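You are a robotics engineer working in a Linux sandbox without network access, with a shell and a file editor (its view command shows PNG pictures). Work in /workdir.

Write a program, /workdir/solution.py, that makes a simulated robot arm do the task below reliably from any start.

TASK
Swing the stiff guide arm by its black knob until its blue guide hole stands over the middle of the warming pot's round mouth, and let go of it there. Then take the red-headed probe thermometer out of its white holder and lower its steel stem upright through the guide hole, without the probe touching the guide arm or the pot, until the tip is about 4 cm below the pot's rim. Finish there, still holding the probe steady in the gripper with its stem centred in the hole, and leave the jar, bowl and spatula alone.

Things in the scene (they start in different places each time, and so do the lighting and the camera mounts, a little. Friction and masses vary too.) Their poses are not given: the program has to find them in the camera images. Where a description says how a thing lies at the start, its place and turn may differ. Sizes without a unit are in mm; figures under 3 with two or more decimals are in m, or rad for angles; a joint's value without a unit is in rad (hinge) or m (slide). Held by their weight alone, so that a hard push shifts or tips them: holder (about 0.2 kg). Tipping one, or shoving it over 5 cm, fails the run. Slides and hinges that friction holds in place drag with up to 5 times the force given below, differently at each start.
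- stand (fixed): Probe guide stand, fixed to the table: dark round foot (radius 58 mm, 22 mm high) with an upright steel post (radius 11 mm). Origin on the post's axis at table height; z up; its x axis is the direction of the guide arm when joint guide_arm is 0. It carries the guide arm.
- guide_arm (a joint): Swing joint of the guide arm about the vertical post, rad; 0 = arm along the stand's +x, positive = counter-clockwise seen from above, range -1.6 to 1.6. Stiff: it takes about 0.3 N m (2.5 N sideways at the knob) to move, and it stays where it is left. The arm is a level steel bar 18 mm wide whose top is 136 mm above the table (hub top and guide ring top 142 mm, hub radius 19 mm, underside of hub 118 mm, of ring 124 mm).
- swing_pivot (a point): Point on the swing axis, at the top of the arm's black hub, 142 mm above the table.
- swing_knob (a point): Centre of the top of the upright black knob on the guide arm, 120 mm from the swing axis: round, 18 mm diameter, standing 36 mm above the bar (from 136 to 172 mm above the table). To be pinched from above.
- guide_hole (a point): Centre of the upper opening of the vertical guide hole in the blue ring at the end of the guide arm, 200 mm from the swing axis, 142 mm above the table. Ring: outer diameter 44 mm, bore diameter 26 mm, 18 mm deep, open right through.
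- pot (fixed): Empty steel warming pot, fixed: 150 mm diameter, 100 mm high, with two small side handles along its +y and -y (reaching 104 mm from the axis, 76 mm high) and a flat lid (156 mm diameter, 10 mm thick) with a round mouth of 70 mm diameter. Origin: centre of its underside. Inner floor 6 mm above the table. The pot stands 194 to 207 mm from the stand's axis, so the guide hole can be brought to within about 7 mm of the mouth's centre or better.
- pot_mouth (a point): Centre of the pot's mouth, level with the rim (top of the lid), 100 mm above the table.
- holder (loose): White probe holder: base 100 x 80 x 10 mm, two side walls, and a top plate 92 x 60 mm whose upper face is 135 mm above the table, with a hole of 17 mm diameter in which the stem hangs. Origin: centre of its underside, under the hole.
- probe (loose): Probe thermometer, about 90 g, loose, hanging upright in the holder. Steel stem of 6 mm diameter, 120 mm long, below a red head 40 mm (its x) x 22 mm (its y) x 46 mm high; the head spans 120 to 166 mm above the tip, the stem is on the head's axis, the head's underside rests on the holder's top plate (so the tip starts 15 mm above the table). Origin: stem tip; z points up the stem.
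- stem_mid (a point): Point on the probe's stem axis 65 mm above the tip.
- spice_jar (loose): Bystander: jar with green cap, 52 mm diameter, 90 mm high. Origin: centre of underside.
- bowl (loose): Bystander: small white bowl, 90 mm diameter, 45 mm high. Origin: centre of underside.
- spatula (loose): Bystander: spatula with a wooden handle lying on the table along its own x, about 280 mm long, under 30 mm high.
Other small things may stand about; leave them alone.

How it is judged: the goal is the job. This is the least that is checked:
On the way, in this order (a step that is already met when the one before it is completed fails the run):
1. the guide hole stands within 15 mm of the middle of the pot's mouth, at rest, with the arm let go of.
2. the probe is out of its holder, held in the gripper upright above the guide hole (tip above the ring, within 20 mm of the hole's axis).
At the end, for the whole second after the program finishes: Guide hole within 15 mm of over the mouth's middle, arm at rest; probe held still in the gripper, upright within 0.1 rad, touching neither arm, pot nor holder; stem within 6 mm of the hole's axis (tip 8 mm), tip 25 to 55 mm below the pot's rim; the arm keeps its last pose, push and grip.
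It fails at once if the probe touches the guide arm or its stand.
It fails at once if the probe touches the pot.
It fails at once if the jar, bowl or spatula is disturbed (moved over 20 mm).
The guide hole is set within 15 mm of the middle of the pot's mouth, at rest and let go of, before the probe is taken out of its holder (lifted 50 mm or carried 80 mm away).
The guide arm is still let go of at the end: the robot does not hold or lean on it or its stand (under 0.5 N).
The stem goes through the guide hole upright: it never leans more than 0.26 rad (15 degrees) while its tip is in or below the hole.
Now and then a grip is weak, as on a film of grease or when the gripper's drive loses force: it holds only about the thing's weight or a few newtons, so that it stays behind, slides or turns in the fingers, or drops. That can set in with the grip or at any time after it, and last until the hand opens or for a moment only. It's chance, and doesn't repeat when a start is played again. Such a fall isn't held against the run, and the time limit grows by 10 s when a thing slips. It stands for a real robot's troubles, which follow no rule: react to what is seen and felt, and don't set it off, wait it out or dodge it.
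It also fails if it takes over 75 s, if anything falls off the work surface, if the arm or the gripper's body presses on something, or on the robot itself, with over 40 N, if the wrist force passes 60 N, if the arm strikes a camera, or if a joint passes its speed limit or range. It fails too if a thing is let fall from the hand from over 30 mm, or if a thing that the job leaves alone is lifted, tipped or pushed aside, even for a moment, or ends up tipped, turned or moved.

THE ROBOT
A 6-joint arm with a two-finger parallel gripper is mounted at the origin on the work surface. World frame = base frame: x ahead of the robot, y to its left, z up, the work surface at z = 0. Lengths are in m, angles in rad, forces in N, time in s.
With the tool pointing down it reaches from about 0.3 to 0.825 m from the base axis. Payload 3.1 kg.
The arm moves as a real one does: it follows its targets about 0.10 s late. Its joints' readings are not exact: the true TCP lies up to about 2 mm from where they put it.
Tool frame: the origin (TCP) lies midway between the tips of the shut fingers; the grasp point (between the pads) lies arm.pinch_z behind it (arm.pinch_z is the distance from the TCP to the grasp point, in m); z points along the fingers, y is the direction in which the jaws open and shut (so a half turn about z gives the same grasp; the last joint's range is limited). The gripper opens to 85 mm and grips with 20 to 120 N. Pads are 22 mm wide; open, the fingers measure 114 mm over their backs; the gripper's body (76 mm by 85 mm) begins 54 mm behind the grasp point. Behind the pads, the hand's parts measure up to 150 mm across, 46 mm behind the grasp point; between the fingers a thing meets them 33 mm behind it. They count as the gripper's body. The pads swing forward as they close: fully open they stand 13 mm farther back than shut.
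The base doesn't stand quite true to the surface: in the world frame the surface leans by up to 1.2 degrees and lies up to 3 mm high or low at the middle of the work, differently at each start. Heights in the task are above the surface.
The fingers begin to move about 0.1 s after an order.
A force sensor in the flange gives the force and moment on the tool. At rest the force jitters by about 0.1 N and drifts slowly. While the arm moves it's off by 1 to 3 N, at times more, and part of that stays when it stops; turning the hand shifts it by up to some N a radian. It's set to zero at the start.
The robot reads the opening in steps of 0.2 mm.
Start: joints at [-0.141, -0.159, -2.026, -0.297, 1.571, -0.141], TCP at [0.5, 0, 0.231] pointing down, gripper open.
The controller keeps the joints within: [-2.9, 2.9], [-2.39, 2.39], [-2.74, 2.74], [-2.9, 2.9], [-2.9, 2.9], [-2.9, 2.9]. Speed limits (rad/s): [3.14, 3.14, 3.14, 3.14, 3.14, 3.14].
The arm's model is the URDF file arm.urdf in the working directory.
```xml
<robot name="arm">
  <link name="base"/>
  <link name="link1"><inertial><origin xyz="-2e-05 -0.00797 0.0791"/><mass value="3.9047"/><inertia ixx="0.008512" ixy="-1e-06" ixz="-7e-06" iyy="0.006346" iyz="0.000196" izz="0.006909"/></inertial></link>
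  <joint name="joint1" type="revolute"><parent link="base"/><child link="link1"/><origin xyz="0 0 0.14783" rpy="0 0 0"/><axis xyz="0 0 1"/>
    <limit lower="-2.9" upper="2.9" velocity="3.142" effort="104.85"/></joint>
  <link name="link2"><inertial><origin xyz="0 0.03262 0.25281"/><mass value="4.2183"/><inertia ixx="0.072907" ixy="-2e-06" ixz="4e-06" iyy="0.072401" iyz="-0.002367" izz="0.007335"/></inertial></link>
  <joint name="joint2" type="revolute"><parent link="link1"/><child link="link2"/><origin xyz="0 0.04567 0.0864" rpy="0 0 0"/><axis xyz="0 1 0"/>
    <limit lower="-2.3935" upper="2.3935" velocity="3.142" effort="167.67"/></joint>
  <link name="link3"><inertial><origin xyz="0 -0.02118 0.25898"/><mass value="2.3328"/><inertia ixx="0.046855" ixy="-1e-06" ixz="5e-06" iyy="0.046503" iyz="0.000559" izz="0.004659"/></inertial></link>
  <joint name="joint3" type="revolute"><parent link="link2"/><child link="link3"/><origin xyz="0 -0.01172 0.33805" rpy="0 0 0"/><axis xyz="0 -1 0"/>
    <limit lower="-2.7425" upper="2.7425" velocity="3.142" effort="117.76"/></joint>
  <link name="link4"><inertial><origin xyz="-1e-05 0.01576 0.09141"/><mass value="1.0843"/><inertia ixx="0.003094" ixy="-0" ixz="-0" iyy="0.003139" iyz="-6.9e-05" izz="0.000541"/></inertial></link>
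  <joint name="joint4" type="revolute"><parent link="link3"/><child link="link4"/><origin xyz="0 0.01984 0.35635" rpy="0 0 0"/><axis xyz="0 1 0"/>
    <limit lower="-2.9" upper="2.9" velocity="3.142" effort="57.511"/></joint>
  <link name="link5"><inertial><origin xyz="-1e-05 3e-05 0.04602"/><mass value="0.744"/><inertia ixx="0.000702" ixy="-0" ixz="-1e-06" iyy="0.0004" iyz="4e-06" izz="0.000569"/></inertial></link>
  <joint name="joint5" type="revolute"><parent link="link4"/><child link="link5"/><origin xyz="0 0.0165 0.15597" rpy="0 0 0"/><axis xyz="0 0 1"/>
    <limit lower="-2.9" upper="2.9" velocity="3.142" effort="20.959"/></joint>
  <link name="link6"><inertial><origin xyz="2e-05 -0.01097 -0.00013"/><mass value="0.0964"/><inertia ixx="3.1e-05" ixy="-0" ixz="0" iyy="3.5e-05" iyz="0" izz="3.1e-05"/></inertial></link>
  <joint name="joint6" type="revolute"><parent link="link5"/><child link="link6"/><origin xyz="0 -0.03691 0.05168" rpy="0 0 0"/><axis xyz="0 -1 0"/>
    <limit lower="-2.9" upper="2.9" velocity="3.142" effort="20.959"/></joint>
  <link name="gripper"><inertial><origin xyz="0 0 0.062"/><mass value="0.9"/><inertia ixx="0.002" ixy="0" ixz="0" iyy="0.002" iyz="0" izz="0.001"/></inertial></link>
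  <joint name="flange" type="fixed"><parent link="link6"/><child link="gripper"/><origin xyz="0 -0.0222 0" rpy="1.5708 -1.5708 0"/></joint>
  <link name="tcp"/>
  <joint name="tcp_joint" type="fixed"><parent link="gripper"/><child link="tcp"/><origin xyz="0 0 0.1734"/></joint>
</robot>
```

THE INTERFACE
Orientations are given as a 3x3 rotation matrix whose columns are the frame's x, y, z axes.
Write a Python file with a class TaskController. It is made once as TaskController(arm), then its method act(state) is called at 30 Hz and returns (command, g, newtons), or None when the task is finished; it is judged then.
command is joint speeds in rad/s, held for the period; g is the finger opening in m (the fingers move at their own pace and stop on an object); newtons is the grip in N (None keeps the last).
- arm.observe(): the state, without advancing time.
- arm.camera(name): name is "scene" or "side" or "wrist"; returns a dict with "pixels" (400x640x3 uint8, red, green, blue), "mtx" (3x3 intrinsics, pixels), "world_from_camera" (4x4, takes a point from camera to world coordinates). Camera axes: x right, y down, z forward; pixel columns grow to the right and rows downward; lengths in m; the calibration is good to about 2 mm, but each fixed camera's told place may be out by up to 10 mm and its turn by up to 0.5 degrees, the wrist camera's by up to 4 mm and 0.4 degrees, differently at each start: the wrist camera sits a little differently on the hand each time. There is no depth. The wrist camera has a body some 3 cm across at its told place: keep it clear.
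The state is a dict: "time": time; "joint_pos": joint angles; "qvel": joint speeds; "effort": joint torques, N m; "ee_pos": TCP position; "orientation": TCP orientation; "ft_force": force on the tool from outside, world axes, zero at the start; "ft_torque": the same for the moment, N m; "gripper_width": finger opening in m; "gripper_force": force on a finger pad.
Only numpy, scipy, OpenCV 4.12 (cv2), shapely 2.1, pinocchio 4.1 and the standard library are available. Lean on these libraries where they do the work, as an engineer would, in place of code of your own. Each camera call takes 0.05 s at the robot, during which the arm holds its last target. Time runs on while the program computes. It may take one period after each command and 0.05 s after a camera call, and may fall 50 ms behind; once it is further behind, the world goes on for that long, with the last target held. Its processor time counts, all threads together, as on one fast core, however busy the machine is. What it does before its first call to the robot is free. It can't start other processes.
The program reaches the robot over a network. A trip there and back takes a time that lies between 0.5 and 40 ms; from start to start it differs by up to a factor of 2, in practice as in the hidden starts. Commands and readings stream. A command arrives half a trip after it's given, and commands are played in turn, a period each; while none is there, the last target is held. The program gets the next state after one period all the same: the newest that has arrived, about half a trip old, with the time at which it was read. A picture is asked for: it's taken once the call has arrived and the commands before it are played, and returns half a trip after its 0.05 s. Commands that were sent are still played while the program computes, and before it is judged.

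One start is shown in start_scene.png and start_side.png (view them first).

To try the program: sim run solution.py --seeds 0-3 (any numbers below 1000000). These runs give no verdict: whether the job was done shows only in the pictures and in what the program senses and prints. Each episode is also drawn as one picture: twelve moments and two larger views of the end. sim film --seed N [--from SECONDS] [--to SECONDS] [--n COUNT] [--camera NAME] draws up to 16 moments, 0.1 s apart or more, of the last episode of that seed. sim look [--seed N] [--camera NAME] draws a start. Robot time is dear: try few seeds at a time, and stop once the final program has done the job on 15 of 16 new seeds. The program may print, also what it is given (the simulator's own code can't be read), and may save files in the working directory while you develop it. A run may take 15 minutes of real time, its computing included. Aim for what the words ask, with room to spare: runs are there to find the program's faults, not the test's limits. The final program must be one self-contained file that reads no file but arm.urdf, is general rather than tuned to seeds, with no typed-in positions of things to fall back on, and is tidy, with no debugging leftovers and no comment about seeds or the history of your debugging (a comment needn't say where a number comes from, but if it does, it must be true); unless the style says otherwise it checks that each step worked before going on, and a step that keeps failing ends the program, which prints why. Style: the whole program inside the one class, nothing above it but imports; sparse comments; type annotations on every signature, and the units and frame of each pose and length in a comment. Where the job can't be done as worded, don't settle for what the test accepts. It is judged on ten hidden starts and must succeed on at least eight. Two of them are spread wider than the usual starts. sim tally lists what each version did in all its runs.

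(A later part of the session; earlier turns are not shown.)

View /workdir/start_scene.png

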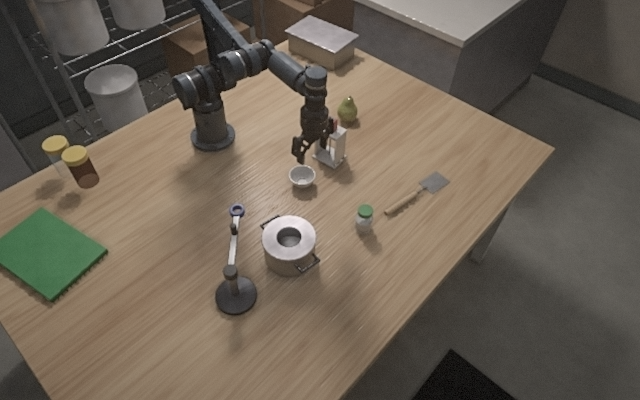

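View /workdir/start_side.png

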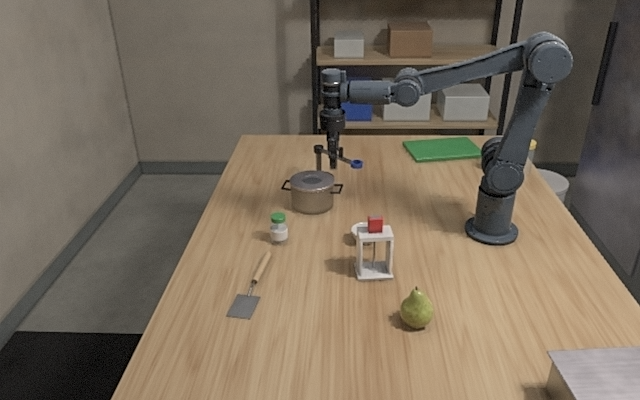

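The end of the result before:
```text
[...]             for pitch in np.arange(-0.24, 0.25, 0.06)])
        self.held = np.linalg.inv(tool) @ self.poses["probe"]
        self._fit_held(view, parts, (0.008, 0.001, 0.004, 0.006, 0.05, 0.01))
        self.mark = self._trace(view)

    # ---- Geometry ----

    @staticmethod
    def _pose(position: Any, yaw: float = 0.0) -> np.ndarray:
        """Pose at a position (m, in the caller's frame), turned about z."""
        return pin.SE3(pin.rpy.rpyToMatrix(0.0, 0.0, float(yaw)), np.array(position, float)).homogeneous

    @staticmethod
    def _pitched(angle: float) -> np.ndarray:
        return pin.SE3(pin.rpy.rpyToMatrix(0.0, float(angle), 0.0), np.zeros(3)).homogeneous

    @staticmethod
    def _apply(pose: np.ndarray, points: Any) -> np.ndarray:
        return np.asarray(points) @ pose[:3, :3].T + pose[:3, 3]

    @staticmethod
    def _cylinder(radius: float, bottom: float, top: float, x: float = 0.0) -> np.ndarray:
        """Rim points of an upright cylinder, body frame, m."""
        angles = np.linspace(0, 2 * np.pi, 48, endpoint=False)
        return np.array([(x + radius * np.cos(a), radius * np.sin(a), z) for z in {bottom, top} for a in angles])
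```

```bash
cd /workdir; sim run solution.py --seeds 100-103
```

```text
seed 100: ran (32.28 s, 0.11 s of it while the program computed)
  peaks (forces smoothed over 0.04 s; joint_speed as a share of its limit): {'wrist_N': 20.52, 'joint_speed': 0.7}
  printed:
    Done: probe threaded, guide hole 0 mm from the mouth's middle
seed 101: ran (40.67 s, 0.12 s of it while the program computed)
  peaks (forces smoothed over 0.04 s; joint_speed as a share of its limit): {'wrist_N': 27.71, 'joint_speed': 0.7}
  printed:
    Done: probe threaded, guide hole 1 mm from the mouth's middle
seed 102: ran (33.02 s, 0.18 s of it while the program computed)
  peaks (forces smoothed over 0.04 s; joint_speed as a share of its limit): {'wrist_N': 21.03, 'joint_speed': 0.71}
  printed:
    Done: probe threaded, guide hole 1 mm from the mouth's middle
seed 103: ran (32.87 s, 0.28 s of it while the program computed)
  peaks (forces smoothed over 0.04 s; joint_speed as a share of its limit): {'wrist_N': 21.47, 'joint_speed': 0.71}
  printed:
    Done: probe threaded, guide hole 4 mm from the mouth's middle
seed 100 drawn, picture: /workdir/pics/film_27_100.png
seed 101 drawn, picture: /workdir/pics/film_27_101.png
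seed 102 drawn, picture: /workdir/pics/film_27_102.png
seed 103 drawn, picture: /workdir/pics/film_27_103.png
4 run
```

```bash
cd /workdir; cat > ends.py <<'E'
import sys,glob,cv2,numpy as np
rows=[]
for s in sys.argv[1:]:
    f=max(glob.glob(f'pics/film_*_{s}.png'),key=lambda p:int(p.split('_')[1])); im=cv2.imread(f)
    w=im[675:,:600]; sd=im[675:,600:]
    a=sd.astype(np.float32); red=cv2.blur((a[...,2]-a[...,1]-2*abs(a[...,1]-a[...,0])).clip(0),(9,9))
    b=cv2.blur(a[...,0]-np.maximum(a[...,1],a[...,2]),(11,5)); b[:165]=0; b[:,450:]=0
    y,x=np.unravel_index(b.argmax(),b.shape)
    z=cv2.resize(cv2.getRectSubPix(sd,(64,75),(float(x),float(y)-5)),None,fx=6,fy=6,interpolation=cv2.INTER_CUBIC)
    ww=cv2.resize(w[170:320,210:360],None,fx=3,fy=3,interpolation=cv2.INTER_CUBIC)
    d=np.vstack([im[:225,:300],im[450:675,900:]]); d=cv2.resize(np.hstack([d[:225,60:280],d[225:,60:280]]),None,fx=2,fy=2,interpolation=cv2.INTER_CUBIC)
    r=np.hstack([d,ww,z]); cv2.putText(r,s,(5,30),0,1,(0,255,255),2); rows.append(r)
cv2.imwrite('d/m.png',np.vstack(rows))
E
python3 ends.py 100 101 102 103
```

View /workdir/d/m.png

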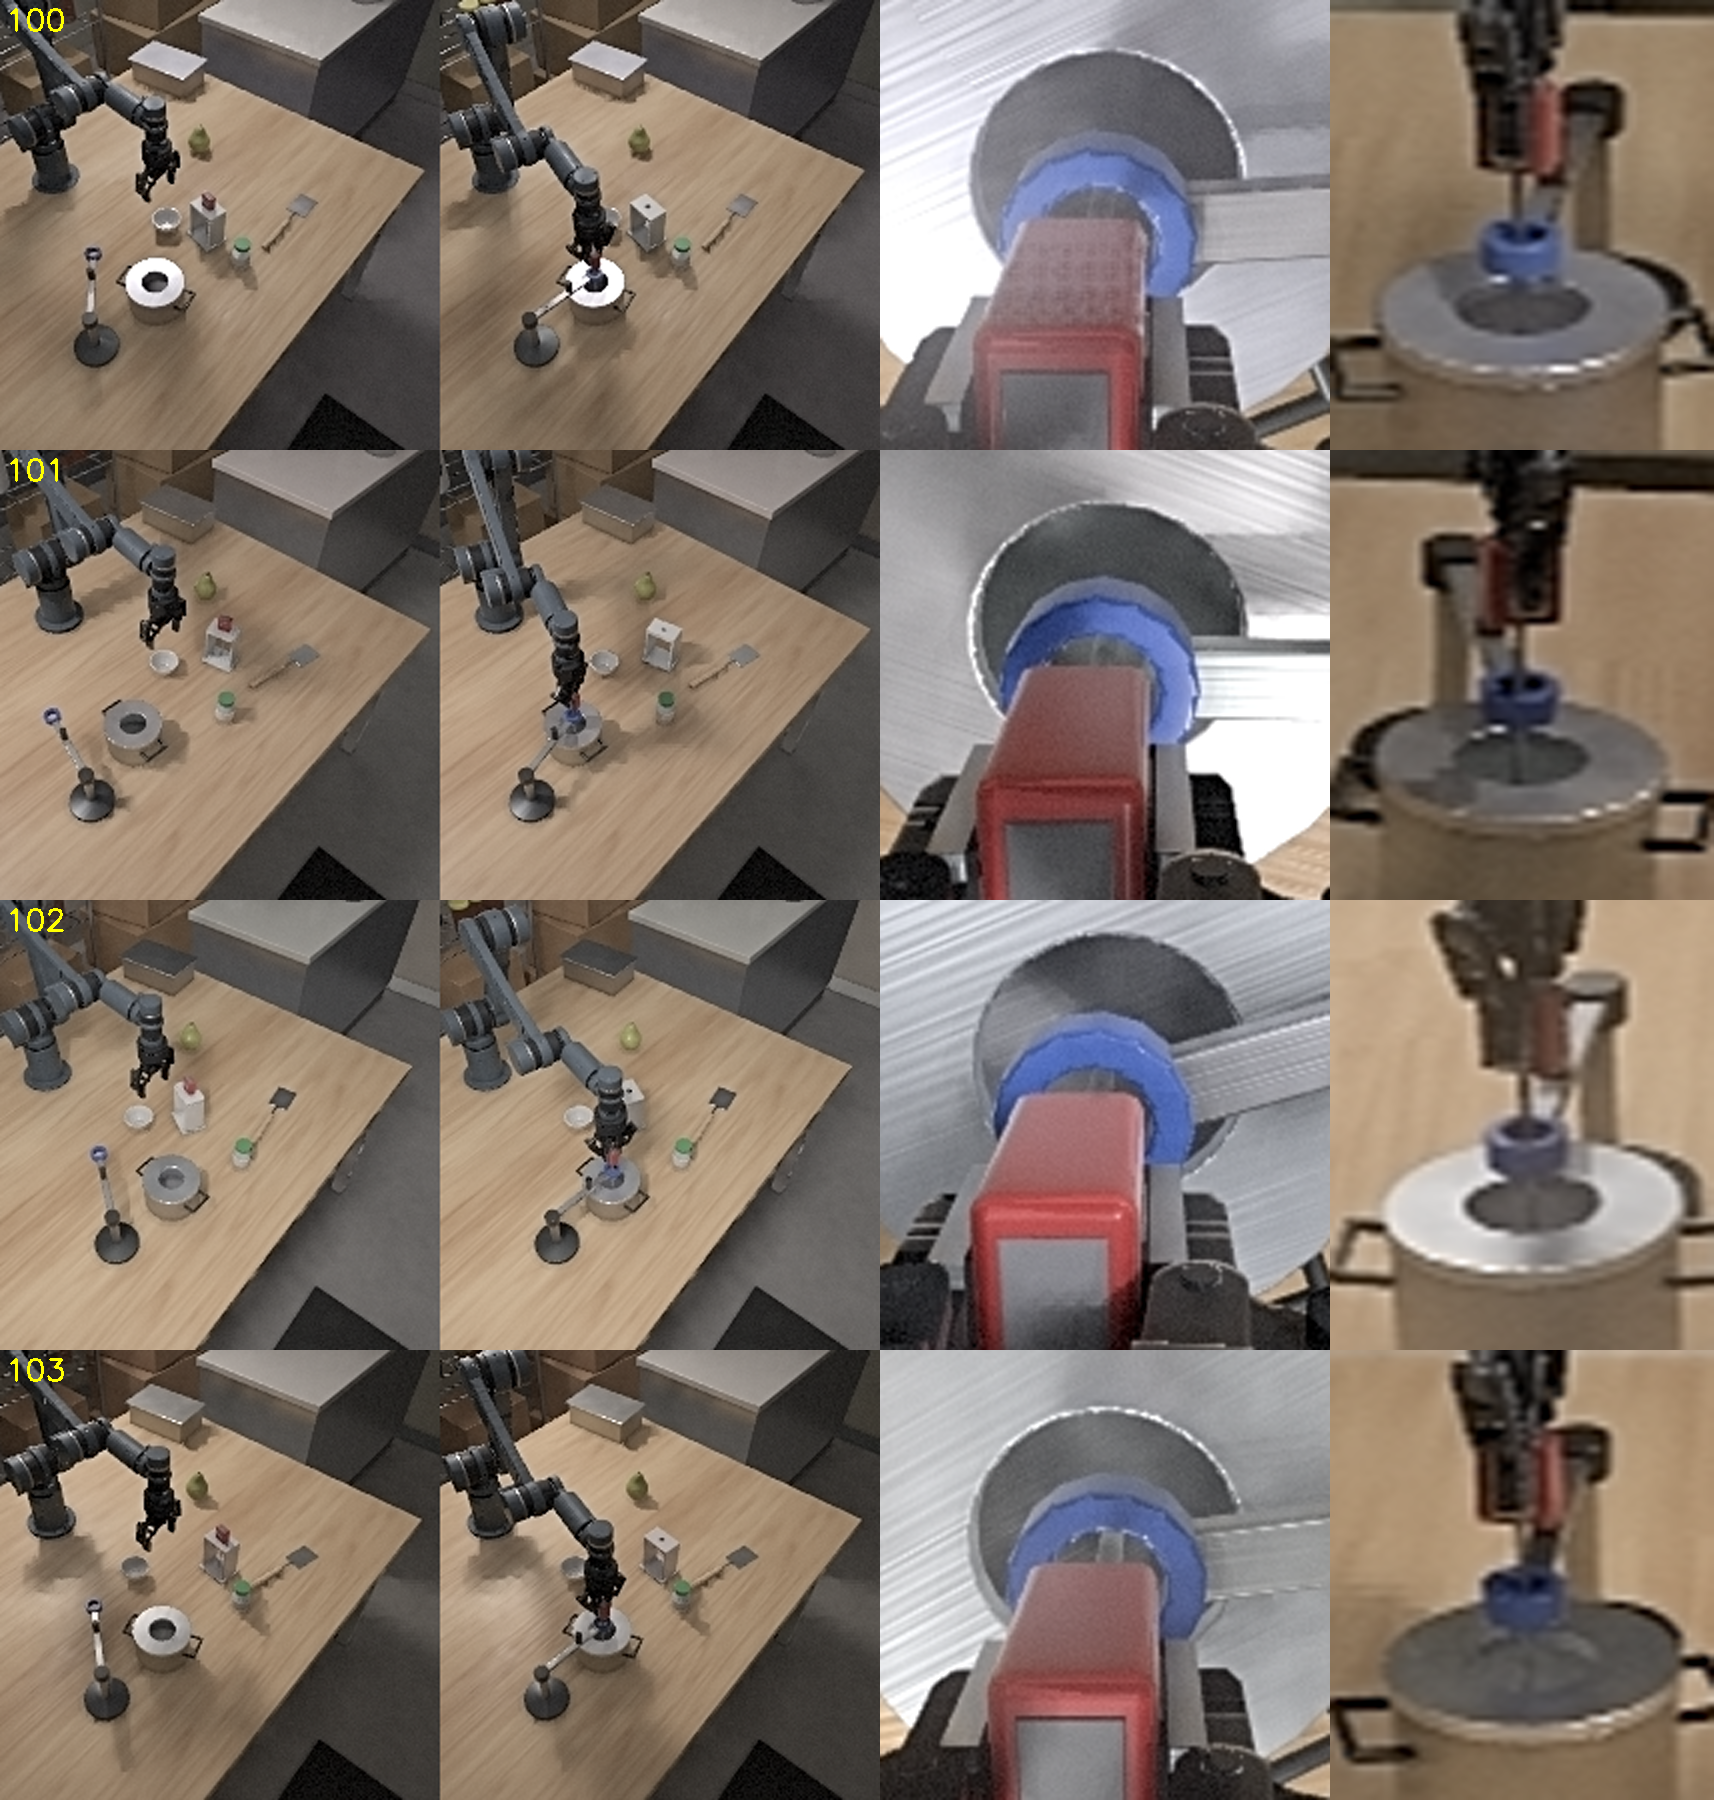

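```bash
cd /workdir; sim run solution.py --seeds 104-107 | grep -v drawn; python3 ends.py 104 105 106 107; cp d/m.png d/m2.png; sim run solution.py --seeds 108-111 | grep -v drawn; python3 ends.py 108 109 110 111
```

View /workdir/d/m2.png

View /workdir/d/m.png

```text
seed 104: ran (33.37 s, 0.11 s of it while the program computed)
  peaks (forces smoothed over 0.04 s; joint_speed as a share of its limit): {'wrist_N': 15.99, 'joint_speed': 0.7}
  printed:
    Done: probe threaded, guide hole 4 mm from the mouth's middle
seed 105: ran (32.69 s, 0.21 s of it while the program computed)
  peaks (forces smoothed over 0.04 s; joint_speed as a share of its limit): {'wrist_N': 17.6, 'joint_speed': 0.7}
  printed:
    Done: probe threaded, guide hole 1 mm from the mouth's middle
seed 106: ran (34.53 s, 0.12 s of it while the program computed)
  peaks (forces smoothed over 0.04 s; joint_speed as a share of its limit): {'wrist_N': 20.13, 'joint_speed': 0.7}
  printed:
    Done: probe threaded, guide hole 4 mm from the mouth's middle
seed 107: ran (33.77 s, 0.11 s of it while the program computed)
  peaks (forces smoothed over 0.04 s; joint_speed as a share of its limit): {'wrist_N': 23.52, 'joint_speed': 0.7}
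  printed:
    Done: probe threaded, guide hole 3 mm from the mouth's middle
4 run
seed 108: ran (44.7 s, 0.49 s of it while the program computed)
  peaks (forces smoothed over 0.04 s; joint_speed as a share of its limit): {'wrist_N': 23.07, 'joint_speed': 0.71}
  printed:
    The grip on the probe is unsound: gripping again
    Done: probe threaded, guide hole 2 mm from the mouth's middle
seed 109: ran (33.62 s, 0.21 s of it while the program computed)
  peaks (forces smoothed over 0.04 s; joint_speed as a share of its limit): {'wrist_N': 22.04, 'joint_speed': 0.71}
  printed:
    Done: probe threaded, guide hole 1 mm from the mouth's middle
seed 110: ran (32.63 s, 0.12 s of it while the program computed)
  peaks (forces smoothed over 0.04 s; joint_speed as a share of its limit): {'wrist_N': 24.09, 'joint_speed': 0.71}
  printed:
    Done: probe threaded, guide hole 1 mm from the mouth's middle
seed 111: ran (32.98 s, 0.12 s of it while the program computed)
  peaks (forces smoothed over 0.04 s; joint_speed as a share of its limit): {'wrist_N': 22.93, 'joint_speed': 0.7}
  printed:
    Done: probe threaded, guide hole 5 mm from the mouth's middle
4 run
```

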